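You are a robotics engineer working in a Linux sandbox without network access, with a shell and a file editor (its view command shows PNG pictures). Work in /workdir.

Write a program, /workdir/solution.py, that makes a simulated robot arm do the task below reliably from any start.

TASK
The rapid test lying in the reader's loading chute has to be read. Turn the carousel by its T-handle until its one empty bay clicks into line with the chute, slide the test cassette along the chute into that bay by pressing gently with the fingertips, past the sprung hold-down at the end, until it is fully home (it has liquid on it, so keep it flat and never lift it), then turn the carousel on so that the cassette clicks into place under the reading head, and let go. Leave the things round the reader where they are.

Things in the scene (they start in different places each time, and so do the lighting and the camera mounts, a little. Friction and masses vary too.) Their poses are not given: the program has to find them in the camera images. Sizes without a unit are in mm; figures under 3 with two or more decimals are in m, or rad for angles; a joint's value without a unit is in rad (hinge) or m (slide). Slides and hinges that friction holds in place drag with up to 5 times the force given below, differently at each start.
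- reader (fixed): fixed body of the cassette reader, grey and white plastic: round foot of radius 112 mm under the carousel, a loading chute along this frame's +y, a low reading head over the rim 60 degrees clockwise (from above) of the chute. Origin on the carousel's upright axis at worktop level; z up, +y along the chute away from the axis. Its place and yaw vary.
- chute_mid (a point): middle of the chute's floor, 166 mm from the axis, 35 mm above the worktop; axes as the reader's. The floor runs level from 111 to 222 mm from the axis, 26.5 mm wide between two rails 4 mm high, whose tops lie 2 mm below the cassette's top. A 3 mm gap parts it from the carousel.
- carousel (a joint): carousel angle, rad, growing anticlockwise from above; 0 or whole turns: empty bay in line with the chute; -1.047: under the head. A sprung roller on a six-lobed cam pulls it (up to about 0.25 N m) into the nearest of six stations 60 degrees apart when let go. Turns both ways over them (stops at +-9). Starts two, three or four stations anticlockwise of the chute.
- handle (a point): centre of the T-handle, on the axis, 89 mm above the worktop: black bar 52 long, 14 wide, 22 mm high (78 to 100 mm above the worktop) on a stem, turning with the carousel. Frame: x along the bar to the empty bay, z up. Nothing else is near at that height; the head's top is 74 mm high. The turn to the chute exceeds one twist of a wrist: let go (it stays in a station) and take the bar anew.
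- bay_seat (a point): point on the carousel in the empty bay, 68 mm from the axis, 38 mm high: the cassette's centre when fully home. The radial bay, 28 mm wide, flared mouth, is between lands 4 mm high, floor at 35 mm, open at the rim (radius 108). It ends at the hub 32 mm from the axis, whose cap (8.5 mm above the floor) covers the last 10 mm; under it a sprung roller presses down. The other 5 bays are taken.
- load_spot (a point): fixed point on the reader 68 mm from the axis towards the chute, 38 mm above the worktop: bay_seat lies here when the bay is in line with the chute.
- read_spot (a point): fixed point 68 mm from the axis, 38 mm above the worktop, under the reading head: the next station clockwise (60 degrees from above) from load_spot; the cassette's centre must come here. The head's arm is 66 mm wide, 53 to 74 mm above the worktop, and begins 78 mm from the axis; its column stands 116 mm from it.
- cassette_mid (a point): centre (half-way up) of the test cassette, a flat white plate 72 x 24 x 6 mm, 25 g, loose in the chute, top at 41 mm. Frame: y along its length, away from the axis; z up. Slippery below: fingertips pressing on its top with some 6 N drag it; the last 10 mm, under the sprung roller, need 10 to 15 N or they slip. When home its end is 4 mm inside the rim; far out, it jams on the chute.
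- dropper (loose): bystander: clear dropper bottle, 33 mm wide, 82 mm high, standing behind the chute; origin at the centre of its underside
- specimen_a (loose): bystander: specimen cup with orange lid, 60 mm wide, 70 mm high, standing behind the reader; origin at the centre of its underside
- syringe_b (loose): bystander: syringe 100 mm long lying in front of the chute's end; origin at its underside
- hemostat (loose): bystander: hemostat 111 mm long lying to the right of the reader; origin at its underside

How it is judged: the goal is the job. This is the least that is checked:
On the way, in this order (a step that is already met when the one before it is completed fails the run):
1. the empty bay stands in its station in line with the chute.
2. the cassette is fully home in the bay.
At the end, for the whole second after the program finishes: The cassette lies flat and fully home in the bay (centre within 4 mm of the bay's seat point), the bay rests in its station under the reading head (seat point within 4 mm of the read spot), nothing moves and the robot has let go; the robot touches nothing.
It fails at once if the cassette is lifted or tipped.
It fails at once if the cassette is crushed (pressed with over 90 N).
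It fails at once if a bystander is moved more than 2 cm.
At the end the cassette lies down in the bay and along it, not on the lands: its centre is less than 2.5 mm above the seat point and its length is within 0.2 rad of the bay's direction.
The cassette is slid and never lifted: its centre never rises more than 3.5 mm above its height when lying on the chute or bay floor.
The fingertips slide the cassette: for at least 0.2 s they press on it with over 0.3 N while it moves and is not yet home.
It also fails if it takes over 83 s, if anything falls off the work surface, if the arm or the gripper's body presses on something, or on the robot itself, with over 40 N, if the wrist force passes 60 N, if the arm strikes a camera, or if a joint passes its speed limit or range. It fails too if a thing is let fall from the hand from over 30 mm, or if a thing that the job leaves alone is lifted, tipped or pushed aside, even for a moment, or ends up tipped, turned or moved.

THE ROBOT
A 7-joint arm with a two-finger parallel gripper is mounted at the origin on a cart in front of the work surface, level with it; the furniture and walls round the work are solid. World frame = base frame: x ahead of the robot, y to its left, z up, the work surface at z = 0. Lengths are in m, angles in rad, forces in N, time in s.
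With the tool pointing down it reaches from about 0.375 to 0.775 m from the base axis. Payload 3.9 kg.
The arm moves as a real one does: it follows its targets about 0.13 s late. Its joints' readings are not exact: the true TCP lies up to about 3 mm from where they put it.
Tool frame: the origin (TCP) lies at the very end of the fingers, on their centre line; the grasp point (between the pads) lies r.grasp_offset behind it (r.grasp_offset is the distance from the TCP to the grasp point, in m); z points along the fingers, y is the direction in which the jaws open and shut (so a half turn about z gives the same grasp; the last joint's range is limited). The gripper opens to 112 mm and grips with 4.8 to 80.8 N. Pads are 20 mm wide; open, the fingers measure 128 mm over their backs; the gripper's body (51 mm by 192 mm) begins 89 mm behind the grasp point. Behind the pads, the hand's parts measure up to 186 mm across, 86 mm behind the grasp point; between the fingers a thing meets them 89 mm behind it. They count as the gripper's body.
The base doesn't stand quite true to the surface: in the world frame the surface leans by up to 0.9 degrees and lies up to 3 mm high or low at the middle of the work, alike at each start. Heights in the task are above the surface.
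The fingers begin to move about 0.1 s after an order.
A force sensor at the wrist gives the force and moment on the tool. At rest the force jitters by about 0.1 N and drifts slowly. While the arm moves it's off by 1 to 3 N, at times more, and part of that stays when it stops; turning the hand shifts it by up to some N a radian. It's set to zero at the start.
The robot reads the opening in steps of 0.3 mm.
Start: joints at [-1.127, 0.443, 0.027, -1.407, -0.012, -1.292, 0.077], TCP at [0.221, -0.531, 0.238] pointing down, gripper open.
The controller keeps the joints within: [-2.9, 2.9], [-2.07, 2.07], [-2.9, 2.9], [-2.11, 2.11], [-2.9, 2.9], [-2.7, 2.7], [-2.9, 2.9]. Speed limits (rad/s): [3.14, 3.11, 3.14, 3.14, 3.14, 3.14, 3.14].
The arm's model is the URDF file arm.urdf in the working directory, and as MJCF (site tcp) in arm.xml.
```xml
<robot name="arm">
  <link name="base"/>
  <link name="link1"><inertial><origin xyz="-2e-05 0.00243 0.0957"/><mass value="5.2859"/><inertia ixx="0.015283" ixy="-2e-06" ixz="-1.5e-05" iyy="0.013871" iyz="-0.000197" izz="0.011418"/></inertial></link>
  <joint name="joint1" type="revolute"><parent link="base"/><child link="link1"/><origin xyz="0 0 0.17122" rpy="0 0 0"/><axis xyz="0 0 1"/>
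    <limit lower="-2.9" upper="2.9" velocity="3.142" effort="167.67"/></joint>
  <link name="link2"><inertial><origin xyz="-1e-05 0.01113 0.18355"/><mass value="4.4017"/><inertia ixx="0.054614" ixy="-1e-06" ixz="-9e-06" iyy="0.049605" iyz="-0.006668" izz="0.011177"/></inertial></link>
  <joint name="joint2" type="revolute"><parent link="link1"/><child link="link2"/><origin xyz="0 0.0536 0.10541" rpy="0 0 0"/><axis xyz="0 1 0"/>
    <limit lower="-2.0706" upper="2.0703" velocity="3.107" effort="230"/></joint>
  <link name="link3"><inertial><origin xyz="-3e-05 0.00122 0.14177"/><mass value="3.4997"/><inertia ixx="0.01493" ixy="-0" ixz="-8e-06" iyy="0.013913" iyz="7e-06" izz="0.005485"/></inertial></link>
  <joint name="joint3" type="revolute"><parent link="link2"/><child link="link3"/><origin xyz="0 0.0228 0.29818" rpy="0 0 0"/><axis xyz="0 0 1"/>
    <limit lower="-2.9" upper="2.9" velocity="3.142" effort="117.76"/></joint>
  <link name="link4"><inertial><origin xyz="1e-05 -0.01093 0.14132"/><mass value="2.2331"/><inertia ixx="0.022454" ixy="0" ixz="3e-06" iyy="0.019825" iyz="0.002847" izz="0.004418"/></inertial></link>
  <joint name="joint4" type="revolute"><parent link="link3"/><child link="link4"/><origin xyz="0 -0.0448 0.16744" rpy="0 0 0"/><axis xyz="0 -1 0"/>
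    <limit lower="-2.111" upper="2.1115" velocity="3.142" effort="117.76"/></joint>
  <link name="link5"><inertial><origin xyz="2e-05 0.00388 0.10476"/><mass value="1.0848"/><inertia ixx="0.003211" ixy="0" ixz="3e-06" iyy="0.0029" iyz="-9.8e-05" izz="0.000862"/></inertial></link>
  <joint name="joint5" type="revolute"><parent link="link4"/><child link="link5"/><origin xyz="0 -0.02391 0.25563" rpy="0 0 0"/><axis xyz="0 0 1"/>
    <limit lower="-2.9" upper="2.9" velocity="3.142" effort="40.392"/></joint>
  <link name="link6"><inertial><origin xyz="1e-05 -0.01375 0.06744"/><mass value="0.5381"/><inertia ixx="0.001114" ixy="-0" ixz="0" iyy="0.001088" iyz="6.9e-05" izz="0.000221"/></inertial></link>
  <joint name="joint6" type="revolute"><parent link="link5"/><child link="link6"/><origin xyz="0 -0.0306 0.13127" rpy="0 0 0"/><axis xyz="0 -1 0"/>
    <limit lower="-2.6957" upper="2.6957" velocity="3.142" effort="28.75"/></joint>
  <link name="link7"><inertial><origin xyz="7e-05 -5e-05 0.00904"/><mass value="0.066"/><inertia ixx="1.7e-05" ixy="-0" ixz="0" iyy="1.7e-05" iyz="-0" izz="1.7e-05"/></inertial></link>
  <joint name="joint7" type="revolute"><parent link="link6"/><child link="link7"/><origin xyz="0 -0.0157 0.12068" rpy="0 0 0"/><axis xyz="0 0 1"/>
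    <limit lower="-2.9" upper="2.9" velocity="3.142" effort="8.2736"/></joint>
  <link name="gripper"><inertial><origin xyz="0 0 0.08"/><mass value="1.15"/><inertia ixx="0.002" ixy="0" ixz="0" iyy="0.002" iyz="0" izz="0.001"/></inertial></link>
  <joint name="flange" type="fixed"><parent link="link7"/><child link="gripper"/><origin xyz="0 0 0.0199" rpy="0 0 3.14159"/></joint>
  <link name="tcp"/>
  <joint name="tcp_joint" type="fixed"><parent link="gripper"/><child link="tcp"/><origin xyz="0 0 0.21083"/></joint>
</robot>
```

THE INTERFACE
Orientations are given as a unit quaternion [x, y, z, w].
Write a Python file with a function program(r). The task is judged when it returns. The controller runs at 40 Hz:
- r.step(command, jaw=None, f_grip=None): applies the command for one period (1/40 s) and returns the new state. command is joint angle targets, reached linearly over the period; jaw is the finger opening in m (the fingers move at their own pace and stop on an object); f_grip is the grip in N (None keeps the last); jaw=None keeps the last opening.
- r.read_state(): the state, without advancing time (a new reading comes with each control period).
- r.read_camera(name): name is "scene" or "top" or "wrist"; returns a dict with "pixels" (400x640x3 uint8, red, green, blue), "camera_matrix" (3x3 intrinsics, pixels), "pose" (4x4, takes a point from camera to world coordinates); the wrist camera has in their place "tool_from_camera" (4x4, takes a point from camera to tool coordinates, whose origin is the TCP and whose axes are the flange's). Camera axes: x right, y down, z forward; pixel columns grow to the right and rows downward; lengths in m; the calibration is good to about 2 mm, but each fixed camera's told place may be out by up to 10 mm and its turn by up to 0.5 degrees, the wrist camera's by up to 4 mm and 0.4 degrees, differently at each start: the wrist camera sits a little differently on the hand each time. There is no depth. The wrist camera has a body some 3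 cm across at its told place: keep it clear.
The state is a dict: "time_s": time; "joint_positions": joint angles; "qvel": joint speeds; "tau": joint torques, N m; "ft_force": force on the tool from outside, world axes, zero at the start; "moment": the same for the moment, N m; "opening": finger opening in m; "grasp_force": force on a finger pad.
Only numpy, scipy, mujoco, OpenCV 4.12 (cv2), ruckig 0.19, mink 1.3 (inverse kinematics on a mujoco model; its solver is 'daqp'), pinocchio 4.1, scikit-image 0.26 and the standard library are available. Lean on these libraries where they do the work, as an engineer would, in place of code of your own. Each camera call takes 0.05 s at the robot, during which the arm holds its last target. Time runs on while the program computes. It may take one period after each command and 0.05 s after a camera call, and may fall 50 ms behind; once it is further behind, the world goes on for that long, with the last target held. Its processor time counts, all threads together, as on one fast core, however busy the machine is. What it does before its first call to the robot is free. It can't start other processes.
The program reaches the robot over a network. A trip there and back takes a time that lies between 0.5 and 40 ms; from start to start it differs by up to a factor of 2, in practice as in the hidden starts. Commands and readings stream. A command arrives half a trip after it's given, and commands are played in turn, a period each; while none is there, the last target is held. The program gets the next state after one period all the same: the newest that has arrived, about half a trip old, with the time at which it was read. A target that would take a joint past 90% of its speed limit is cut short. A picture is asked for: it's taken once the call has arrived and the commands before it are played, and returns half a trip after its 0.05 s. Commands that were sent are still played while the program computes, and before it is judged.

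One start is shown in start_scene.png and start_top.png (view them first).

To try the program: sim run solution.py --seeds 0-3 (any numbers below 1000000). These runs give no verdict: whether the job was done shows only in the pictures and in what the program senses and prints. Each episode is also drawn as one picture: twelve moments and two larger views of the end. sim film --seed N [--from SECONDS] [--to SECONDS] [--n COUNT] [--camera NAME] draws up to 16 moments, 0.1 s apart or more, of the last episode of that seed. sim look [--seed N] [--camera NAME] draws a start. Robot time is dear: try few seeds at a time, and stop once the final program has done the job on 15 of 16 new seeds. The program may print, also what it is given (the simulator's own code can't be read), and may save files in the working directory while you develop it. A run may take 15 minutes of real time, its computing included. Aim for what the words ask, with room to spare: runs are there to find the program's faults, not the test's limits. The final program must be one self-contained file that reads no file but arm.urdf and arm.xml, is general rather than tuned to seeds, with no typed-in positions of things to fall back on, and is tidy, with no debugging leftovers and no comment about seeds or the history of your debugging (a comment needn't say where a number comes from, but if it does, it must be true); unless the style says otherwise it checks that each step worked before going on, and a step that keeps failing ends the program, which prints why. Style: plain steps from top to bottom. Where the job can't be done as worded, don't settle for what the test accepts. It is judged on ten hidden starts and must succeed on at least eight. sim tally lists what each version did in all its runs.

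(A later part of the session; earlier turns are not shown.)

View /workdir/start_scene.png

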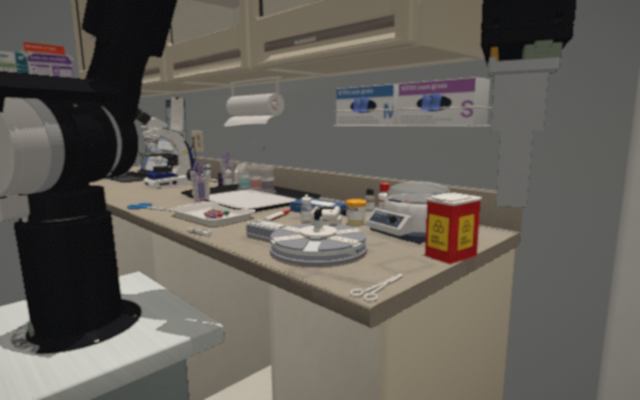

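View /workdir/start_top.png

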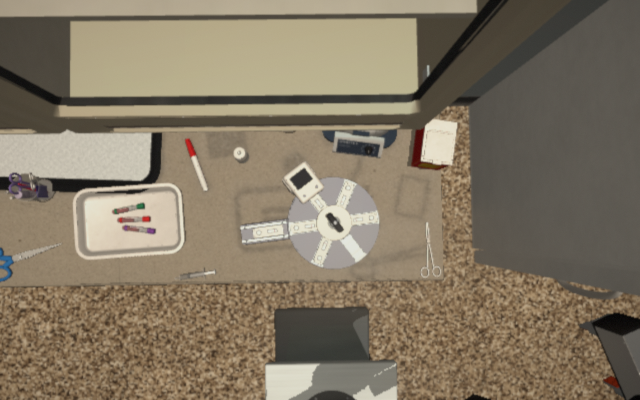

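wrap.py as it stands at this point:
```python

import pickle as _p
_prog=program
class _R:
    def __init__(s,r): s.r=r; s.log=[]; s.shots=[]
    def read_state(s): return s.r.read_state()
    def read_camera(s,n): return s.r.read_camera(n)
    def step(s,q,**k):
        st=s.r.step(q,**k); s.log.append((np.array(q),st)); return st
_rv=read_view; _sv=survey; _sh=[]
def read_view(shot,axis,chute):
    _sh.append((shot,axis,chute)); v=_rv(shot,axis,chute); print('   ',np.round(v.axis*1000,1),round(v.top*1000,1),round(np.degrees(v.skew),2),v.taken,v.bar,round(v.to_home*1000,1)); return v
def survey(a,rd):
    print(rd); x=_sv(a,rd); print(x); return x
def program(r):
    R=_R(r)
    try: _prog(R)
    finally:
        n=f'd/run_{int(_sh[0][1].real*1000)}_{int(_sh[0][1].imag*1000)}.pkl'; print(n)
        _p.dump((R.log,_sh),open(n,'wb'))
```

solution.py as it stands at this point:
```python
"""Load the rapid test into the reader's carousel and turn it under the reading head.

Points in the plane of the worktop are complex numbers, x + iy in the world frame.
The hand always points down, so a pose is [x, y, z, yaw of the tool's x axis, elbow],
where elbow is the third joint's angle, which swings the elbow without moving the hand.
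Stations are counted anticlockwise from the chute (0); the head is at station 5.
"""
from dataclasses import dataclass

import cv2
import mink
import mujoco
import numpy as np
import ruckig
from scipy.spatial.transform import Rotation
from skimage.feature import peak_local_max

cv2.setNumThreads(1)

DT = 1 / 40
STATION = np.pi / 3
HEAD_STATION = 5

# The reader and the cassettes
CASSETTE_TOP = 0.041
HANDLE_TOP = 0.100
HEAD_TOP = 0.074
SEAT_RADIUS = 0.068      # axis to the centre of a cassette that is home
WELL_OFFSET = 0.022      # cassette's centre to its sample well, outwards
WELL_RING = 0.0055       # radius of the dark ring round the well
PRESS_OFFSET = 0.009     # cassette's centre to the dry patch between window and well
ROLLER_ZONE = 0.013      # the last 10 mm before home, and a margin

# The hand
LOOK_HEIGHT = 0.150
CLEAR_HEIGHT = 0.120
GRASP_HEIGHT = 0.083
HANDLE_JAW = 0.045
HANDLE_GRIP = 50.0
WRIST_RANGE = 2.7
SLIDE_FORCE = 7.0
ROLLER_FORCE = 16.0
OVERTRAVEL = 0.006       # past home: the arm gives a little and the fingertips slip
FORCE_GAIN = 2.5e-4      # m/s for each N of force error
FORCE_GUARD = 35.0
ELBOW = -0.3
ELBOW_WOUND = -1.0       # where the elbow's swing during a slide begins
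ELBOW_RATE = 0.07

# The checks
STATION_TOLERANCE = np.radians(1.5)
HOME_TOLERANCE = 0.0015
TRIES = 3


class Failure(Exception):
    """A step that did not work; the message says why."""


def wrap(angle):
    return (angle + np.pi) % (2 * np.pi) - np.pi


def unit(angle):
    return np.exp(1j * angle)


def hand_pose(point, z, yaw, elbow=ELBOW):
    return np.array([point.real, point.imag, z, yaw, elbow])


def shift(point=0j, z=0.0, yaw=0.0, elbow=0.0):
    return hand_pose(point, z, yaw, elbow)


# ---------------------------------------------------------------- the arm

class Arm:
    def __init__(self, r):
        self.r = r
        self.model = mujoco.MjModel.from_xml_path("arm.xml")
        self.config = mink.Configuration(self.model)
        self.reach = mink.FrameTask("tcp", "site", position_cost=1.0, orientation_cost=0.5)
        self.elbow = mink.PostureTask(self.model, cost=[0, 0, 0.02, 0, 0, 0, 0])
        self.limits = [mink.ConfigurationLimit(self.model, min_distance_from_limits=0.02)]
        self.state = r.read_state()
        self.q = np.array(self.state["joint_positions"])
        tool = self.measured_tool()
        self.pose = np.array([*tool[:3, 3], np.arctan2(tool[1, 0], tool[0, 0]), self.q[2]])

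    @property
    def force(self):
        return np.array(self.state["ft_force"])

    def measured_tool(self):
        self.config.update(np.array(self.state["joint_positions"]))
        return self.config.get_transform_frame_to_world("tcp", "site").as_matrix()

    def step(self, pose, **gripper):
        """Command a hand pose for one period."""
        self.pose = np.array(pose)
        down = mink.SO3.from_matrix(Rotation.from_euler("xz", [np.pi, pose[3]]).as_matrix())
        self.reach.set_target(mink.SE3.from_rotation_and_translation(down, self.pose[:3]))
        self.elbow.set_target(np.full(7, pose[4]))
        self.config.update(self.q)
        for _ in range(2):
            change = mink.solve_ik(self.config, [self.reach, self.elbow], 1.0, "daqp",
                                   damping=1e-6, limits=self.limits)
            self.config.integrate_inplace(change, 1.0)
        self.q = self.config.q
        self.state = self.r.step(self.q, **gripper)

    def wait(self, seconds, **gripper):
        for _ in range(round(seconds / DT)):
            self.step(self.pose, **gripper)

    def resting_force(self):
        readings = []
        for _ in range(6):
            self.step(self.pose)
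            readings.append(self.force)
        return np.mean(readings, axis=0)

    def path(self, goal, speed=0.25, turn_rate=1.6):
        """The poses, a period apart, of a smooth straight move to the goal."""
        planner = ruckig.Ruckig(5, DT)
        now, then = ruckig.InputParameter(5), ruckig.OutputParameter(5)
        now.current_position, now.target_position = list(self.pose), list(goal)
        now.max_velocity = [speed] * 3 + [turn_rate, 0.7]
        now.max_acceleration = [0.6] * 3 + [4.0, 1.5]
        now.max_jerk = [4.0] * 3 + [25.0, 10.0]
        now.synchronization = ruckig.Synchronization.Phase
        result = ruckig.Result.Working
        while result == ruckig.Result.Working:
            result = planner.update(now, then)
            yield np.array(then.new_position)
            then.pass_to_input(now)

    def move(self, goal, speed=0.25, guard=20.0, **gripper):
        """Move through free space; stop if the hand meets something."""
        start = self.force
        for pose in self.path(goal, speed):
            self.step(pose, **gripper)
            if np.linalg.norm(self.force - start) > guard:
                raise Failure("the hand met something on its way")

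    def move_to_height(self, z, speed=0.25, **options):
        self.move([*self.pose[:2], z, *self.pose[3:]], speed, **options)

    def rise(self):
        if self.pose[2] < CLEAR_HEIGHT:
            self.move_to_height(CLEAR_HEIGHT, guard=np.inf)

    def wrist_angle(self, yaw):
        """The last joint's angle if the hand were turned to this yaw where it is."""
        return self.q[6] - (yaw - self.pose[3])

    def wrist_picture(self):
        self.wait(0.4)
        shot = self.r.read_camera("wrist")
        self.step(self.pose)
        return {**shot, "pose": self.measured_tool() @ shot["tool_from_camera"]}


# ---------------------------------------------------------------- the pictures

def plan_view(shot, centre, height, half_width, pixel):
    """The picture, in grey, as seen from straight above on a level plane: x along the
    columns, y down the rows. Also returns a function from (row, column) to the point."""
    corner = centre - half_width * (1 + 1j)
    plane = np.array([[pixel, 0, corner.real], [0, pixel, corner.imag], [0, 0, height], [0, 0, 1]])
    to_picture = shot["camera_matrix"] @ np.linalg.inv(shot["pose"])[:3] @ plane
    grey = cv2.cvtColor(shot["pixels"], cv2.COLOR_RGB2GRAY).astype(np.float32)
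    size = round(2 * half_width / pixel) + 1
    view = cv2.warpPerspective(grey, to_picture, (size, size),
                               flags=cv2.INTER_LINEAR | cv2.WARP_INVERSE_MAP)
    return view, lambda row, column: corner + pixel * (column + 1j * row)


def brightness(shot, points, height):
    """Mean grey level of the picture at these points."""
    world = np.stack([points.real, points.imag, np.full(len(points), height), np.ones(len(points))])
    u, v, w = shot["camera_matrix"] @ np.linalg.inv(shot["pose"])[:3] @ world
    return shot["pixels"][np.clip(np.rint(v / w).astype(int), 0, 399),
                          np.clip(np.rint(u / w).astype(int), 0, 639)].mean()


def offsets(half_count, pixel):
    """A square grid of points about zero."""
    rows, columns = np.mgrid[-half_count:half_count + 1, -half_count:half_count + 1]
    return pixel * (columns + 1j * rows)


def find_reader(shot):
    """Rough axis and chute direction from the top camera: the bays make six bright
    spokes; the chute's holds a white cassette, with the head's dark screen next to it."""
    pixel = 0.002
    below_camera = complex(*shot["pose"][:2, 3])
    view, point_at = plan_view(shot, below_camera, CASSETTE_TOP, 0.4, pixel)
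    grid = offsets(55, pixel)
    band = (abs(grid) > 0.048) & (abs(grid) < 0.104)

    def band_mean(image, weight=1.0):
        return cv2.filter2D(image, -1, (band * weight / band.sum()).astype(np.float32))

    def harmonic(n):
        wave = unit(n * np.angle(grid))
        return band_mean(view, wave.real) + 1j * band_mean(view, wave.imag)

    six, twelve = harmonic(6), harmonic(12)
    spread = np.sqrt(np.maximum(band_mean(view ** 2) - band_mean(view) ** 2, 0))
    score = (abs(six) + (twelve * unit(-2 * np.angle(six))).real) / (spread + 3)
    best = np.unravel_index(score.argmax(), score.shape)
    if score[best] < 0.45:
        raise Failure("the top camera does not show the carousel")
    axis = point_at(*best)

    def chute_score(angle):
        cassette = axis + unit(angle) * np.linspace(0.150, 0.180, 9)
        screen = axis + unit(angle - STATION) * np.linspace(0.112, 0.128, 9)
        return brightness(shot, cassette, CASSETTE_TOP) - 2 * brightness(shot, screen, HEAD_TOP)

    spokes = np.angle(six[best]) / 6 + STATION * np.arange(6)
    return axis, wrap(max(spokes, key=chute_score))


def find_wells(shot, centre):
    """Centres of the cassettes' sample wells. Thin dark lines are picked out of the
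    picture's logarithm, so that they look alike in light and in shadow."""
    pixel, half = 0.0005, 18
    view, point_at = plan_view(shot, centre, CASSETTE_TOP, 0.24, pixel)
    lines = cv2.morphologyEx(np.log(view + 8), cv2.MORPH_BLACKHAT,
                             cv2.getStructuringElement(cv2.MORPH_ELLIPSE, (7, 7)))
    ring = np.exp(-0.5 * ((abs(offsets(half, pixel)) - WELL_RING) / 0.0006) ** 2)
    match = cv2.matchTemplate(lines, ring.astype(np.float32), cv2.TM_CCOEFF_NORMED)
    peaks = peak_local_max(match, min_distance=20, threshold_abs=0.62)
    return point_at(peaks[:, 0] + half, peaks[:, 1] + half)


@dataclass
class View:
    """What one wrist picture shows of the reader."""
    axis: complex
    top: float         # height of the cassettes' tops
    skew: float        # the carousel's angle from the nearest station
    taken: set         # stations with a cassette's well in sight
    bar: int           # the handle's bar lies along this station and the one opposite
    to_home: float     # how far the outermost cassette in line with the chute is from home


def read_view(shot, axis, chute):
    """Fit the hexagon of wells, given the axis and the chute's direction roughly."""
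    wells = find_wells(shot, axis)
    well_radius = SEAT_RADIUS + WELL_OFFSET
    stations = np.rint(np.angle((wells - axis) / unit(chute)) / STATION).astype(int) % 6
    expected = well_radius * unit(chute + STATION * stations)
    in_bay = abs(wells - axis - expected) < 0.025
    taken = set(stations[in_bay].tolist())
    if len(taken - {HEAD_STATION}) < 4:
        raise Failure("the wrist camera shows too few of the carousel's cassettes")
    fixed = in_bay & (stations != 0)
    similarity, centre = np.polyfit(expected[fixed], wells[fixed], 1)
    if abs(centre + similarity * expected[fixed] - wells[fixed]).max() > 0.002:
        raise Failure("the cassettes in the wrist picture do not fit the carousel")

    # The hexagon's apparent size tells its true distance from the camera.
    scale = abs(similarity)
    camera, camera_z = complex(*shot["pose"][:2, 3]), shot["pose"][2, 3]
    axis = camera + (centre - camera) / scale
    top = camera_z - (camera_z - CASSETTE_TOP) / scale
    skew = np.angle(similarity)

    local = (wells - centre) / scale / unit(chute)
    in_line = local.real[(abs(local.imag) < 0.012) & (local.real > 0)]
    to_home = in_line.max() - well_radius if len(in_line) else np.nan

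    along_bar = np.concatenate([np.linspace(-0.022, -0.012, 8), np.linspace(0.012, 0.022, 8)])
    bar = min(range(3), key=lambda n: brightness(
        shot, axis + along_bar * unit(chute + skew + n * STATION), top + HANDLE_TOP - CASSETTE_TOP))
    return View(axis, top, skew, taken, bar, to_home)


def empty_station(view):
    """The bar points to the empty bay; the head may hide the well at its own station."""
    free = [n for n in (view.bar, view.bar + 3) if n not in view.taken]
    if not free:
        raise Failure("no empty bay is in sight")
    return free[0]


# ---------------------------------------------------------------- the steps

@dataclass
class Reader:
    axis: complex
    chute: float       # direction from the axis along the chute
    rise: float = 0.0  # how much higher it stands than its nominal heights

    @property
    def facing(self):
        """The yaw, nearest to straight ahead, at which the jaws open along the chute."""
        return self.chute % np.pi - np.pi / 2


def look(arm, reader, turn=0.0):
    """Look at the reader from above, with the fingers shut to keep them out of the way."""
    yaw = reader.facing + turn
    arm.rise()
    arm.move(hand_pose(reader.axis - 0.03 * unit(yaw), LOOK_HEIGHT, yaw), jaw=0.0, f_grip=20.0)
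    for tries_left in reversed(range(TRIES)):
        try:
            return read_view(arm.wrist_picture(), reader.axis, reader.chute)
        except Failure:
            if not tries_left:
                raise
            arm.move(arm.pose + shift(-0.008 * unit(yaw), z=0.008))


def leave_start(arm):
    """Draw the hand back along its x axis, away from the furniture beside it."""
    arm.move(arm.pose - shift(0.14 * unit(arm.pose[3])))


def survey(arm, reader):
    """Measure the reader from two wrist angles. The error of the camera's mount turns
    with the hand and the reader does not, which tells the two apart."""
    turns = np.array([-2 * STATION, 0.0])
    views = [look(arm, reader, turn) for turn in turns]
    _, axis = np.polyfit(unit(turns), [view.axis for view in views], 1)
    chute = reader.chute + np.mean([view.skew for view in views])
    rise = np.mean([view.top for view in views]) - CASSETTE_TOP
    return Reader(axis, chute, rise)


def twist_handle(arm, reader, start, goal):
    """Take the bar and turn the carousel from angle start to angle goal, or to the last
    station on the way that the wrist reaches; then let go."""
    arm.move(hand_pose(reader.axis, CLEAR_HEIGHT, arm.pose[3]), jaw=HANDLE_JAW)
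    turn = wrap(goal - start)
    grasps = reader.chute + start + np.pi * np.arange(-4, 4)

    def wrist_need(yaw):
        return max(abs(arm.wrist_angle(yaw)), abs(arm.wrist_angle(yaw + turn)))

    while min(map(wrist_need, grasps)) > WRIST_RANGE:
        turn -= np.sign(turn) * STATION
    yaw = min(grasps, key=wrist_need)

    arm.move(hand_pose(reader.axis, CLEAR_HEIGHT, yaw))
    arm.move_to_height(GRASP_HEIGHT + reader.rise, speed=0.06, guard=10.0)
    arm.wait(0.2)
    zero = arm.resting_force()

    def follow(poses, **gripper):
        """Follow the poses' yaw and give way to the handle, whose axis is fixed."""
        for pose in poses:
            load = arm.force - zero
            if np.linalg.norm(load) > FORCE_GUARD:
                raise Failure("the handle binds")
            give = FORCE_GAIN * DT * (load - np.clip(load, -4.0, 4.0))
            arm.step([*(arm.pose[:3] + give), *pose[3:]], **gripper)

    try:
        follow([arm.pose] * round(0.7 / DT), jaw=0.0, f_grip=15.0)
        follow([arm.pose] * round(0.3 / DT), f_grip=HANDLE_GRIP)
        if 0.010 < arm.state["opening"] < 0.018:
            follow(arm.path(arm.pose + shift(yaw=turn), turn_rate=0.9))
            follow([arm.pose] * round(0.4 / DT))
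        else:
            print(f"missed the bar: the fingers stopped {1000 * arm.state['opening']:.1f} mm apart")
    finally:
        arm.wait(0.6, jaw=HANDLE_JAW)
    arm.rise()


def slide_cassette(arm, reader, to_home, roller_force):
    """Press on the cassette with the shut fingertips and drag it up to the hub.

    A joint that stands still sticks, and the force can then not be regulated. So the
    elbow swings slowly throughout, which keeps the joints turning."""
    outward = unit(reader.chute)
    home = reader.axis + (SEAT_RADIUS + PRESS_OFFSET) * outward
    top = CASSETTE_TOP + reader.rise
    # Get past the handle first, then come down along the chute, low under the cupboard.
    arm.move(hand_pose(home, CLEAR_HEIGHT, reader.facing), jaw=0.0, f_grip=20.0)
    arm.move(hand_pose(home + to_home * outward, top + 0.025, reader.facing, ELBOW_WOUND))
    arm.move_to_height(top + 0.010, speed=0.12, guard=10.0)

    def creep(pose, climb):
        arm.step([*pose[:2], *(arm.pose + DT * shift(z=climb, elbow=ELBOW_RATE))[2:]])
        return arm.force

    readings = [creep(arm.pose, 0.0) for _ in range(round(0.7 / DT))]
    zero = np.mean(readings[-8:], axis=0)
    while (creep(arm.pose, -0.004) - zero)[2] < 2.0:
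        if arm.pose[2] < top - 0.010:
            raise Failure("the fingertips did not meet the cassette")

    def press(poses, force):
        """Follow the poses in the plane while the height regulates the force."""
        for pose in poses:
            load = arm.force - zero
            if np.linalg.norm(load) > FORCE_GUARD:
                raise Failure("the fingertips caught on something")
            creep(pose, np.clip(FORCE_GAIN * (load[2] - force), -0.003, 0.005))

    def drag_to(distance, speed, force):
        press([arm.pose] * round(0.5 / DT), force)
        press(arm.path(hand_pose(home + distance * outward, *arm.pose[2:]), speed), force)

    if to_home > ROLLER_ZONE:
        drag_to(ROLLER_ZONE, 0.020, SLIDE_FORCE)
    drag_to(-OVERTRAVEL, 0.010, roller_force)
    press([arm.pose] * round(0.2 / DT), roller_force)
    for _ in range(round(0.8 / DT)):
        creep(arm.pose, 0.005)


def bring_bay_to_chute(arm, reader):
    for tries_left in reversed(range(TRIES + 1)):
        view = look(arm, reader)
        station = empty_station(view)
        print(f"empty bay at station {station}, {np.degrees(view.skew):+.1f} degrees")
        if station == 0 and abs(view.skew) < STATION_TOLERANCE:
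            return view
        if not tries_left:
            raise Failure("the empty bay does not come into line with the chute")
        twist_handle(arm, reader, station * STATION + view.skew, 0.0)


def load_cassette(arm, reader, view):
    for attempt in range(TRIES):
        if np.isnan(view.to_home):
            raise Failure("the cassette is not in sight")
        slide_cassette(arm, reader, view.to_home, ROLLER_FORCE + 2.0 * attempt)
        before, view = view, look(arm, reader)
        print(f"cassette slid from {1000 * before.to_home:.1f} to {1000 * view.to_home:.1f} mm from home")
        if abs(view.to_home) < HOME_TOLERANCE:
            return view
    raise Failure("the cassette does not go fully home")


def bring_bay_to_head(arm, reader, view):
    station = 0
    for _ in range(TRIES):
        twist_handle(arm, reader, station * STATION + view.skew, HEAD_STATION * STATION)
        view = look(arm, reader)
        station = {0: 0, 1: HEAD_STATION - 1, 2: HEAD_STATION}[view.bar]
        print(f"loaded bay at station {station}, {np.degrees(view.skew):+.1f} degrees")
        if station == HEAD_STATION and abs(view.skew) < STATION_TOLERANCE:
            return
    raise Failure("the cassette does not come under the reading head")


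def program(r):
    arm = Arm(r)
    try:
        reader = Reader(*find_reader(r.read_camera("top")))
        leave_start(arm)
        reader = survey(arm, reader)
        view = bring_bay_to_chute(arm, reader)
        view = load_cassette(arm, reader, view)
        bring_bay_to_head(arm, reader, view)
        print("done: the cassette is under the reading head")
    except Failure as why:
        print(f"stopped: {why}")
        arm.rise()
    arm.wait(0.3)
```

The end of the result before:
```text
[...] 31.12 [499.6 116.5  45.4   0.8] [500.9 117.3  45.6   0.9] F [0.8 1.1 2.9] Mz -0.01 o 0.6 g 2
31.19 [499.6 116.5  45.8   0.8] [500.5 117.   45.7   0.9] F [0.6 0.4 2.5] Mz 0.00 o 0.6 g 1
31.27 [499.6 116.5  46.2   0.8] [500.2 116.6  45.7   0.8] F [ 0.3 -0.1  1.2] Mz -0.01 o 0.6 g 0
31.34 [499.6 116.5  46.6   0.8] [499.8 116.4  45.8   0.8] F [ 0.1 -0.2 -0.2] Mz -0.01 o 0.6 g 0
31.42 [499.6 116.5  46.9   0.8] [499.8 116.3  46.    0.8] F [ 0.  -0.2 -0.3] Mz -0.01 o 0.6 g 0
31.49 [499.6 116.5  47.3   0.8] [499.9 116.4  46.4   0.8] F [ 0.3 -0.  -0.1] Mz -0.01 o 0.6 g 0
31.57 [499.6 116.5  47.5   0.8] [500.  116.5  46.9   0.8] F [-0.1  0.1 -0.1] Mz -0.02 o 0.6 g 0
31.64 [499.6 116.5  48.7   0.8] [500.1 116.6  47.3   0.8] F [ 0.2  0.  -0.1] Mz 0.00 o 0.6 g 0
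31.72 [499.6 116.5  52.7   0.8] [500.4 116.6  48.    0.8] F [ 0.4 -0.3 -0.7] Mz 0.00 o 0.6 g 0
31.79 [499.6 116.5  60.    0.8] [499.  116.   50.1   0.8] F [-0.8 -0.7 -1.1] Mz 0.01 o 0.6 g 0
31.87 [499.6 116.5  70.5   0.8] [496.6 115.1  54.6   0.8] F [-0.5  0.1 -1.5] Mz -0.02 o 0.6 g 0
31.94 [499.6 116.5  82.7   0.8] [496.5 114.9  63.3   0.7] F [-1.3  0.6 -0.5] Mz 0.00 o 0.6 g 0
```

```bash
cd /workdir; python3 - <<'E'
s=open('solution.py').read()
def rep(a,b):
    global s
    assert s.count(a)==1,(a,s.count(a)); s=s.replace(a,b)
rep("ROLLER_FORCE = 16.0","ROLLER_FORCE = 18.0")
rep("ROLLER_FORCE + 2.0 * attempt","ROLLER_FORCE + 3.0 * attempt")
rep("press([arm.pose] * round(0.5 / DT), force)","press([arm.pose] * round(0.8 / DT), force)")
rep("abs(wells - axis - expected) < 0.025","abs(wells - axis - expected) < 0.032")
rep("""    to_home: float     # how far the outermost cassette in line with the chute is from home
""","""    to_home: float     # how far the outermost cassette at the chute's station is from home
    bearing: float     # the angle of that cassette from the chute, about the axis
""")
rep("""    local = (wells - centre) / scale / unit(chute)
    in_line = local.real[(abs(local.imag) < 0.012) & (local.real > 0)]
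    to_home = in_line.max() - well_radius if len(in_line) else np.nan
""","""    local = (wells - centre) / scale / unit(chute)
    at_chute = local[(abs(np.angle(local)) < STATION / 4) & (abs(local) < CHUTE_END)]
    if not len(at_chute):
        raise Failure("the wrist camera shows no cassette at the chute")
    outermost = max(at_chute, key=abs)
    to_home = abs(outermost) - well_radius
    if in_chute and to_home < 0.05:
        raise Failure("the wrist camera does not show the cassette in the chute")
""")
rep("bar, to_home)","bar, to_home, np.angle(outermost))")
rep("def read_view(shot, axis, chute):\n    \"\"\"Fit the hexagon of wells, given the axis and the chute's direction roughly.\"\"\"",
    "def read_view(shot, axis, chute, in_chute):\n    \"\"\"Fit the hexagon of wells, given the axis and the chute's direction roughly.\n    With in_chute, the picture must also show the cassette lying in the chute.\"\"\"")
rep("WELL_OFFSET = 0.022 ","CHUTE_END = 0.222\nWELL_OFFSET = 0.022 ")
rep("def look(arm, reader, turn=0.0):","def look(arm, reader, turn=0.0, in_chute=False):")
rep("reader.axis, reader.chute)\n        except","reader.axis, reader.chute, in_chute)\n        except")
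rep('''    with the hand and the reader does not, which tells the two apart."""
    turns = np.array([-2 * STATION, 0.0])
    views = [look(arm, reader, turn) for turn in turns]
''','''    with the hand and the reader does not, which tells the two apart. Friction can hold
    the carousel off its station, so the chute's direction is taken from the cassette
    between its rails."""
    turns = np.array([-2 * STATION, 0.0])
    views = [look(arm, reader, turns[0]), look(arm, reader, turns[1], in_chute=True)]
''')
rep("reader.chute + np.mean([view.skew for view in views])","reader.chute + views[1].bearing")
rep("""        view = look(arm, reader)
        station = empty_station(view)""","""        view = look(arm, reader, in_chute=True)
        station = empty_station(view)""")
rep("""        if np.isnan(view.to_home):
            raise Failure("the cassette is not in sight")
""","")
open('solution.py','w').write(s)
w=open('wrap.py').read().replace("def read_view(shot,axis,chute):","def read_view(shot,axis,chute,k):").replace("_rv(shot,axis,chute)","_rv(shot,axis,chute,k)")
open('wrap.py','w').write(w)
E
cat solution.py wrap.py > dev.py; sim run dev.py --seeds 104,105
```

```text
seed 104: ran (47.47 s)
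  peaks (forces smoothed over 0.04 s; joint_speed as a share of its limit): {'wrist_N': 20.42, 'joint_speed': 0.52}
  printed:
    Reader(axis=np.complex128(0.48152945809628583-0.0022962827016659304j), chute=np.float64(1.5305993265567048), rise=0.0)
        (492.2-1.8j) 45.9 0.02 {0, 1, 2, 4} 0 -0.3
        (490.8-2.5j) 46.1 0.13 {0, 1, 2, 4} 0 106.7
    Reader(axis=np.complex128(0.4917532306619135-0.0025452461687579283j), chute=np.float64(1.628265236848958), rise=np.float64(0.00499007425812515))
        (490.8-2.3j) 46.3 -5.4 {0, 1, 2, 4} 0 106.7
    empty bay at station 3, -5.4 degrees
        (490.7-2.1j) 46.6 0.41 {1, 2, 3, 4} 0 106.2
    empty bay at station 0, +0.4 degrees
        (490.8-2.3j) 46.7 0.37 {0, 1, 2, 3, 4} 0 -0.3
    cassette slid from 106.2 to -0.3 mm from home
        (490.6-2.1j) 46.5 0.35 {0, 1, 2, 3, 4} 2 -0.3
    loaded bay at station 5, +0.4 degrees
    done: the cassette is under the reading head
    d/run_481_-2.pkl
seed 105: ran (45.7 s)
  peaks (forces smoothed over 0.04 s; joint_speed as a share of its limit): {'wrist_N': 20.34, 'joint_speed': 0.52}
  printed:
    Reader(axis=np.complex128(0.4821910015420511-0.0304277222106078j), chute=np.float64(1.4217903620658143), rise=0.0)
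        (469.6-42.7j) 45.7 1.77 {0, 1, 3, 4} 2 -0.1
        (474.7-47.3j) 46.6 1.98 {0, 1, 3, 4} 2 103.9
    Reader(axis=np.complex128(0.4735144622185001-0.043540989230342095j), chute=np.float64(1.368676467259882), rise=np.float64(0.0051623519730257875))
        (474.4-47.1j) 46.0 5.02 {0, 1, 3, 4} 2 104.2
    empty bay at station 2, +5.0 degrees
        (474.2-47.2j) 46.3 0.23 {1, 2, 3, 4} 0 104.1
    empty bay at station 0, +0.2 degrees
        (474.3-47.2j) 46.3 0.29 {0, 1, 2, 3, 4} 0 -0.3
    cassette slid from 104.1 to -0.3 mm from home
        (474.2-47.1j) 46.6 0.38 {0, 1, 2, 3, 4} 2 -0.4
    loaded bay at station 5, +0.4 degrees
    done: the cassette is under the reading head
    d/run_482_-30.pkl
seed 104 drawn, picture: /workdir/pics/film_21_104.png
seed 105 drawn, picture: /workdir/pics/film_21_105.png
2 run
```

View /workdir/pics/film_21_104.png

```bash
cd /workdir; cat solution.py
```

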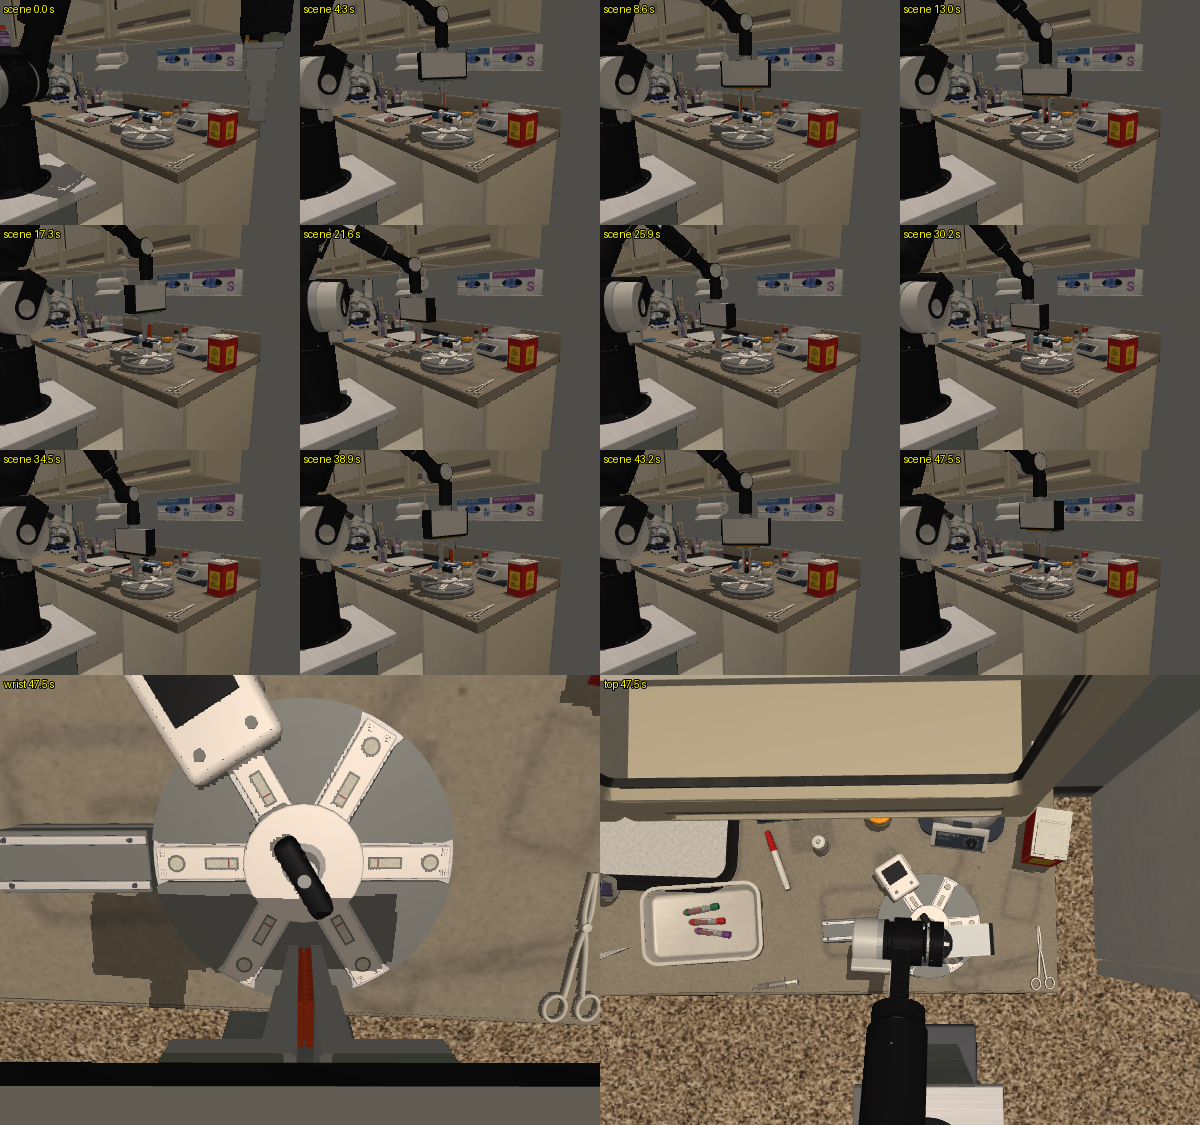

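```text
"""Load the rapid test into the reader's carousel and turn it under the reading head.

Points in the plane of the worktop are complex numbers, x + iy in the world frame.
The hand always points down, so a pose is [x, y, z, yaw of the tool's x axis, elbow],
where elbow is the third joint's angle, which swings the elbow without moving the hand.
Stations are counted anticlockwise from the chute (0); the head is at station 5.
"""
from dataclasses import dataclass

import cv2
import mink
import mujoco
import numpy as np
import ruckig
from scipy.spatial.transform import Rotation
from skimage.feature import peak_local_max

cv2.setNumThreads(1)

DT = 1 / 40
STATION = np.pi / 3
HEAD_STATION = 5

# The reader and the cassettes
CASSETTE_TOP = 0.041
HANDLE_TOP = 0.100
HEAD_TOP = 0.074
SEAT_RADIUS = 0.068      # axis to the centre of a cassette that is home
CHUTE_END = 0.222
WELL_OFFSET = 0.022      # cassette's centre to its sample well, outwards
WELL_RING = 0.0055       # radius of the dark ring round the well
PRESS_OFFSET = 0.009     # cassette's centre to the dry patch between window and well
ROLLER_ZONE = 0.013      # the last 10 mm before home, and a margin

# The hand
LOOK_HEIGHT = 0.150
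CLEAR_HEIGHT = 0.120
GRASP_HEIGHT = 0.083
HANDLE_JAW = 0.045
HANDLE_GRIP = 50.0
WRIST_RANGE = 2.7
SLIDE_FORCE = 7.0
ROLLER_FORCE = 18.0
OVERTRAVEL = 0.006       # past home: the arm gives a little and the fingertips slip
FORCE_GAIN = 2.5e-4      # m/s for each N of force error
FORCE_GUARD = 35.0
ELBOW = -0.3
ELBOW_WOUND = -1.0       # where the elbow's swing during a slide begins
ELBOW_RATE = 0.07

# The checks
STATION_TOLERANCE = np.radians(1.5)
HOME_TOLERANCE = 0.0015
TRIES = 3


class Failure(Exception):
    """A step that did not work; the message says why."""


def wrap(angle):
    return (angle + np.pi) % (2 * np.pi) - np.pi


def unit(angle):
    return np.exp(1j * angle)


def hand_pose(point, z, yaw, elbow=ELBOW):
    return np.array([point.real, point.imag, z, yaw, elbow])


def shift(point=0j, z=0.0, yaw=0.0, elbow=0.0):
    return hand_pose(point, z, yaw, elbow)


# ---------------------------------------------------------------- the arm

class Arm:
    def __init__(self, r):
        self.r = r
        self.model = mujoco.MjModel.from_xml_path("arm.xml")
        self.config = mink.Configuration(self.model)
        self.reach = mink.FrameTask("tcp", "site", position_cost=1.0, orientation_cost=0.5)
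        self.elbow = mink.PostureTask(self.model, cost=[0, 0, 0.02, 0, 0, 0, 0])
        self.limits = [mink.ConfigurationLimit(self.model, min_distance_from_limits=0.02)]
        self.state = r.read_state()
        self.q = np.array(self.state["joint_positions"])
        tool = self.measured_tool()
        self.pose = np.array([*tool[:3, 3], np.arctan2(tool[1, 0], tool[0, 0]), self.q[2]])

    @property
    def force(self):
        return np.array(self.state["ft_force"])

    def measured_tool(self):
        self.config.update(np.array(self.state["joint_positions"]))
        return self.config.get_transform_frame_to_world("tcp", "site").as_matrix()

    def step(self, pose, **gripper):
        """Command a hand pose for one period."""
        self.pose = np.array(pose)
        down = mink.SO3.from_matrix(Rotation.from_euler("xz", [np.pi, pose[3]]).as_matrix())
        self.reach.set_target(mink.SE3.from_rotation_and_translation(down, self.pose[:3]))
        self.elbow.set_target(np.full(7, pose[4]))
        self.config.update(self.q)
        for _ in range(2):
            change = mink.solve_ik(self.config, [self.reach, self.elbow], 1.0, "daqp",
                                   damping=1e-6, limits=self.limits)
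            self.config.integrate_inplace(change, 1.0)
        self.q = self.config.q
        self.state = self.r.step(self.q, **gripper)

    def wait(self, seconds, **gripper):
        for _ in range(round(seconds / DT)):
            self.step(self.pose, **gripper)

    def resting_force(self):
        readings = []
        for _ in range(6):
            self.step(self.pose)
            readings.append(self.force)
        return np.mean(readings, axis=0)

    def path(self, goal, speed=0.25, turn_rate=1.6):
        """The poses, a period apart, of a smooth straight move to the goal."""
        planner = ruckig.Ruckig(5, DT)
        now, then = ruckig.InputParameter(5), ruckig.OutputParameter(5)
        now.current_position, now.target_position = list(self.pose), list(goal)
        now.max_velocity = [speed] * 3 + [turn_rate, 0.7]
        now.max_acceleration = [0.6] * 3 + [4.0, 1.5]
        now.max_jerk = [4.0] * 3 + [25.0, 10.0]
        now.synchronization = ruckig.Synchronization.Phase
        result = ruckig.Result.Working
        while result == ruckig.Result.Working:
            result = planner.update(now, then)
            yield np.array(then.new_position)
            then.pass_to_input(now)

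    def move(self, goal, speed=0.25, guard=20.0, **gripper):
        """Move through free space; stop if the hand meets something."""
        start = self.force
        for pose in self.path(goal, speed):
            self.step(pose, **gripper)
            if np.linalg.norm(self.force - start) > guard:
                raise Failure("the hand met something on its way")

    def move_to_height(self, z, speed=0.25, **options):
        self.move([*self.pose[:2], z, *self.pose[3:]], speed, **options)

    def rise(self):
        if self.pose[2] < CLEAR_HEIGHT:
            self.move_to_height(CLEAR_HEIGHT, guard=np.inf)

    def wrist_angle(self, yaw):
        """The last joint's angle if the hand were turned to this yaw where it is."""
        return self.q[6] - (yaw - self.pose[3])

    def wrist_picture(self):
        self.wait(0.4)
        shot = self.r.read_camera("wrist")
        self.step(self.pose)
        return {**shot, "pose": self.measured_tool() @ shot["tool_from_camera"]}


# ---------------------------------------------------------------- the pictures

def plan_view(shot, centre, height, half_width, pixel):
    """The picture, in grey, as seen from straight above on a level plane: x along the
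    columns, y down the rows. Also returns a function from (row, column) to the point."""
    corner = centre - half_width * (1 + 1j)
    plane = np.array([[pixel, 0, corner.real], [0, pixel, corner.imag], [0, 0, height], [0, 0, 1]])
    to_picture = shot["camera_matrix"] @ np.linalg.inv(shot["pose"])[:3] @ plane
    grey = cv2.cvtColor(shot["pixels"], cv2.COLOR_RGB2GRAY).astype(np.float32)
    size = round(2 * half_width / pixel) + 1
    view = cv2.warpPerspective(grey, to_picture, (size, size),
                               flags=cv2.INTER_LINEAR | cv2.WARP_INVERSE_MAP)
    return view, lambda row, column: corner + pixel * (column + 1j * row)


def brightness(shot, points, height):
    """Mean grey level of the picture at these points."""
    world = np.stack([points.real, points.imag, np.full(len(points), height), np.ones(len(points))])
    u, v, w = shot["camera_matrix"] @ np.linalg.inv(shot["pose"])[:3] @ world
    return shot["pixels"][np.clip(np.rint(v / w).astype(int), 0, 399),
                          np.clip(np.rint(u / w).astype(int), 0, 639)].mean()


def offsets(half_count, pixel):
    """A square grid of points about zero."""
    rows, columns = np.mgrid[-half_count:half_count + 1, -half_count:half_count + 1]
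    return pixel * (columns + 1j * rows)


def find_reader(shot):
    """Rough axis and chute direction from the top camera: the bays make six bright
    spokes; the chute's holds a white cassette, with the head's dark screen next to it."""
    pixel = 0.002
    below_camera = complex(*shot["pose"][:2, 3])
    view, point_at = plan_view(shot, below_camera, CASSETTE_TOP, 0.4, pixel)
    grid = offsets(55, pixel)
    band = (abs(grid) > 0.048) & (abs(grid) < 0.104)

    def band_mean(image, weight=1.0):
        return cv2.filter2D(image, -1, (band * weight / band.sum()).astype(np.float32))

    def harmonic(n):
        wave = unit(n * np.angle(grid))
        return band_mean(view, wave.real) + 1j * band_mean(view, wave.imag)

    six, twelve = harmonic(6), harmonic(12)
    spread = np.sqrt(np.maximum(band_mean(view ** 2) - band_mean(view) ** 2, 0))
    score = (abs(six) + (twelve * unit(-2 * np.angle(six))).real) / (spread + 3)
    best = np.unravel_index(score.argmax(), score.shape)
    if score[best] < 0.45:
        raise Failure("the top camera does not show the carousel")
    axis = point_at(*best)

    def chute_score(angle):
        cassette = axis + unit(angle) * np.linspace(0.150, 0.180, 9)
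        screen = axis + unit(angle - STATION) * np.linspace(0.112, 0.128, 9)
        return brightness(shot, cassette, CASSETTE_TOP) - 2 * brightness(shot, screen, HEAD_TOP)

    spokes = np.angle(six[best]) / 6 + STATION * np.arange(6)
    return axis, wrap(max(spokes, key=chute_score))


def find_wells(shot, centre):
    """Centres of the cassettes' sample wells. Thin dark lines are picked out of the
    picture's logarithm, so that they look alike in light and in shadow."""
    pixel, half = 0.0005, 18
    view, point_at = plan_view(shot, centre, CASSETTE_TOP, 0.24, pixel)
    lines = cv2.morphologyEx(np.log(view + 8), cv2.MORPH_BLACKHAT,
                             cv2.getStructuringElement(cv2.MORPH_ELLIPSE, (7, 7)))
    ring = np.exp(-0.5 * ((abs(offsets(half, pixel)) - WELL_RING) / 0.0006) ** 2)
    match = cv2.matchTemplate(lines, ring.astype(np.float32), cv2.TM_CCOEFF_NORMED)
    peaks = peak_local_max(match, min_distance=20, threshold_abs=0.62)
    return point_at(peaks[:, 0] + half, peaks[:, 1] + half)


@dataclass
class View:
    """What one wrist picture shows of the reader."""
    axis: complex
    top: float         # height of the cassettes' tops
    skew: float        # the carousel's angle from the nearest station
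    taken: set         # stations with a cassette's well in sight
    bar: int           # the handle's bar lies along this station and the one opposite
    to_home: float     # how far the outermost cassette at the chute's station is from home
    bearing: float     # the angle of that cassette from the chute, about the axis


def read_view(shot, axis, chute, in_chute):
    """Fit the hexagon of wells, given the axis and the chute's direction roughly.
    With in_chute, the picture must also show the cassette lying in the chute."""
    wells = find_wells(shot, axis)
    well_radius = SEAT_RADIUS + WELL_OFFSET
    stations = np.rint(np.angle((wells - axis) / unit(chute)) / STATION).astype(int) % 6
    expected = well_radius * unit(chute + STATION * stations)
    in_bay = abs(wells - axis - expected) < 0.032
    taken = set(stations[in_bay].tolist())
    if len(taken - {HEAD_STATION}) < 4:
        raise Failure("the wrist camera shows too few of the carousel's cassettes")
    fixed = in_bay & (stations != 0)
    similarity, centre = np.polyfit(expected[fixed], wells[fixed], 1)
    if abs(centre + similarity * expected[fixed] - wells[fixed]).max() > 0.002:
        raise Failure("the cassettes in the wrist picture do not fit the carousel")

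    # The hexagon's apparent size tells its true distance from the camera.
    scale = abs(similarity)
    camera, camera_z = complex(*shot["pose"][:2, 3]), shot["pose"][2, 3]
    axis = camera + (centre - camera) / scale
    top = camera_z - (camera_z - CASSETTE_TOP) / scale
    skew = np.angle(similarity)

    local = (wells - centre) / scale / unit(chute)
    at_chute = local[(abs(np.angle(local)) < STATION / 4) & (abs(local) < CHUTE_END)]
    if not len(at_chute):
        raise Failure("the wrist camera shows no cassette at the chute")
    outermost = max(at_chute, key=abs)
    to_home = abs(outermost) - well_radius
    if in_chute and to_home < 0.05:
        raise Failure("the wrist camera does not show the cassette in the chute")

    along_bar = np.concatenate([np.linspace(-0.022, -0.012, 8), np.linspace(0.012, 0.022, 8)])
    bar = min(range(3), key=lambda n: brightness(
        shot, axis + along_bar * unit(chute + skew + n * STATION), top + HANDLE_TOP - CASSETTE_TOP))
    return View(axis, top, skew, taken, bar, to_home, np.angle(outermost))


def empty_station(view):
    """The bar points to the empty bay; the head may hide the well at its own station."""
    free = [n for n in (view.bar, view.bar + 3) if n not in view.taken]
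    if not free:
        raise Failure("no empty bay is in sight")
    return free[0]


# ---------------------------------------------------------------- the steps

@dataclass
class Reader:
    axis: complex
    chute: float       # direction from the axis along the chute
    rise: float = 0.0  # how much higher it stands than its nominal heights

    @property
    def facing(self):
        """The yaw, nearest to straight ahead, at which the jaws open along the chute."""
        return self.chute % np.pi - np.pi / 2


def look(arm, reader, turn=0.0, in_chute=False):
    """Look at the reader from above, with the fingers shut to keep them out of the way."""
    yaw = reader.facing + turn
    arm.rise()
    arm.move(hand_pose(reader.axis - 0.03 * unit(yaw), LOOK_HEIGHT, yaw), jaw=0.0, f_grip=20.0)
    for tries_left in reversed(range(TRIES)):
        try:
            return read_view(arm.wrist_picture(), reader.axis, reader.chute, in_chute)
        except Failure:
            if not tries_left:
                raise
            arm.move(arm.pose + shift(-0.008 * unit(yaw), z=0.008))


def leave_start(arm):
    """Draw the hand back along its x axis, away from the furniture beside it."""
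    arm.move(arm.pose - shift(0.14 * unit(arm.pose[3])))


def survey(arm, reader):
    """Measure the reader from two wrist angles. The error of the camera's mount turns
    with the hand and the reader does not, which tells the two apart. Friction can hold
    the carousel off its station, so the chute's direction is taken from the cassette
    between its rails."""
    turns = np.array([-2 * STATION, 0.0])
    views = [look(arm, reader, turns[0]), look(arm, reader, turns[1], in_chute=True)]
    _, axis = np.polyfit(unit(turns), [view.axis for view in views], 1)
    chute = reader.chute + views[1].bearing
    rise = np.mean([view.top for view in views]) - CASSETTE_TOP
    return Reader(axis, chute, rise)


def twist_handle(arm, reader, start, goal):
    """Take the bar and turn the carousel from angle start to angle goal, or to the last
    station on the way that the wrist reaches; then let go."""
    arm.move(hand_pose(reader.axis, CLEAR_HEIGHT, arm.pose[3]), jaw=HANDLE_JAW)
    turn = wrap(goal - start)
    grasps = reader.chute + start + np.pi * np.arange(-4, 4)

    def wrist_need(yaw):
        return max(abs(arm.wrist_angle(yaw)), abs(arm.wrist_angle(yaw + turn)))

    while min(map(wrist_need, grasps)) > WRIST_RANGE:
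        turn -= np.sign(turn) * STATION
    yaw = min(grasps, key=wrist_need)

    arm.move(hand_pose(reader.axis, CLEAR_HEIGHT, yaw))
    arm.move_to_height(GRASP_HEIGHT + reader.rise, speed=0.06, guard=10.0)
    arm.wait(0.2)
    zero = arm.resting_force()

    def follow(poses, **gripper):
        """Follow the poses' yaw and give way to the handle, whose axis is fixed."""
        for pose in poses:
            load = arm.force - zero
            if np.linalg.norm(load) > FORCE_GUARD:
                raise Failure("the handle binds")
            give = FORCE_GAIN * DT * (load - np.clip(load, -4.0, 4.0))
            arm.step([*(arm.pose[:3] + give), *pose[3:]], **gripper)

    try:
        follow([arm.pose] * round(0.7 / DT), jaw=0.0, f_grip=15.0)
        follow([arm.pose] * round(0.3 / DT), f_grip=HANDLE_GRIP)
        if 0.010 < arm.state["opening"] < 0.018:
            follow(arm.path(arm.pose + shift(yaw=turn), turn_rate=0.9))
            follow([arm.pose] * round(0.4 / DT))
        else:
            print(f"missed the bar: the fingers stopped {1000 * arm.state['opening']:.1f} mm apart")
    finally:
        arm.wait(0.6, jaw=HANDLE_JAW)
    arm.rise()


def slide_cassette(arm, reader, to_home, roller_force):
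    """Press on the cassette with the shut fingertips and drag it up to the hub.

    A joint that stands still sticks, and the force can then not be regulated. So the
    elbow swings slowly throughout, which keeps the joints turning."""
    outward = unit(reader.chute)
    home = reader.axis + (SEAT_RADIUS + PRESS_OFFSET) * outward
    top = CASSETTE_TOP + reader.rise
    # Get past the handle first, then come down along the chute, low under the cupboard.
    arm.move(hand_pose(home, CLEAR_HEIGHT, reader.facing), jaw=0.0, f_grip=20.0)
    arm.move(hand_pose(home + to_home * outward, top + 0.025, reader.facing, ELBOW_WOUND))
    arm.move_to_height(top + 0.010, speed=0.12, guard=10.0)

    def creep(pose, climb):
        arm.step([*pose[:2], *(arm.pose + DT * shift(z=climb, elbow=ELBOW_RATE))[2:]])
        return arm.force

    readings = [creep(arm.pose, 0.0) for _ in range(round(0.7 / DT))]
    zero = np.mean(readings[-8:], axis=0)
    while (creep(arm.pose, -0.004) - zero)[2] < 2.0:
        if arm.pose[2] < top - 0.010:
            raise Failure("the fingertips did not meet the cassette")

    def press(poses, force):
        """Follow the poses in the plane while the height regulates the force."""
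        for pose in poses:
            load = arm.force - zero
            if np.linalg.norm(load) > FORCE_GUARD:
                raise Failure("the fingertips caught on something")
            creep(pose, np.clip(FORCE_GAIN * (load[2] - force), -0.003, 0.005))

    def drag_to(distance, speed, force):
        press([arm.pose] * round(0.8 / DT), force)
        press(arm.path(hand_pose(home + distance * outward, *arm.pose[2:]), speed), force)

    if to_home > ROLLER_ZONE:
        drag_to(ROLLER_ZONE, 0.020, SLIDE_FORCE)
    drag_to(-OVERTRAVEL, 0.010, roller_force)
    press([arm.pose] * round(0.2 / DT), roller_force)
    for _ in range(round(0.8 / DT)):
        creep(arm.pose, 0.005)


def bring_bay_to_chute(arm, reader):
    for tries_left in reversed(range(TRIES + 1)):
        view = look(arm, reader, in_chute=True)
        station = empty_station(view)
        print(f"empty bay at station {station}, {np.degrees(view.skew):+.1f} degrees")
        if station == 0 and abs(view.skew) < STATION_TOLERANCE:
            return view
        if not tries_left:
            raise Failure("the empty bay does not come into line with the chute")
        twist_handle(arm, reader, station * STATION + view.skew, 0.0)


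def load_cassette(arm, reader, view):
    for attempt in range(TRIES):
        slide_cassette(arm, reader, view.to_home, ROLLER_FORCE + 3.0 * attempt)
        before, view = view, look(arm, reader)
        print(f"cassette slid from {1000 * before.to_home:.1f} to {1000 * view.to_home:.1f} mm from home")
        if abs(view.to_home) < HOME_TOLERANCE:
            return view
    raise Failure("the cassette does not go fully home")


def bring_bay_to_head(arm, reader, view):
    station = 0
    for _ in range(TRIES):
        twist_handle(arm, reader, station * STATION + view.skew, HEAD_STATION * STATION)
        view = look(arm, reader)
        station = {0: 0, 1: HEAD_STATION - 1, 2: HEAD_STATION}[view.bar]
        print(f"loaded bay at station {station}, {np.degrees(view.skew):+.1f} degrees")
        if station == HEAD_STATION and abs(view.skew) < STATION_TOLERANCE:
            return
    raise Failure("the cassette does not come under the reading head")


def program(r):
    arm = Arm(r)
    try:
        reader = Reader(*find_reader(r.read_camera("top")))
        leave_start(arm)
        reader = survey(arm, reader)
        view = bring_bay_to_chute(arm, reader)
        view = load_cassette(arm, reader, view)
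        bring_bay_to_head(arm, reader, view)
        print("done: the cassette is under the reading head")
    except Failure as why:
        print(f"stopped: {why}")
        arm.rise()
    arm.wait(0.3)
```

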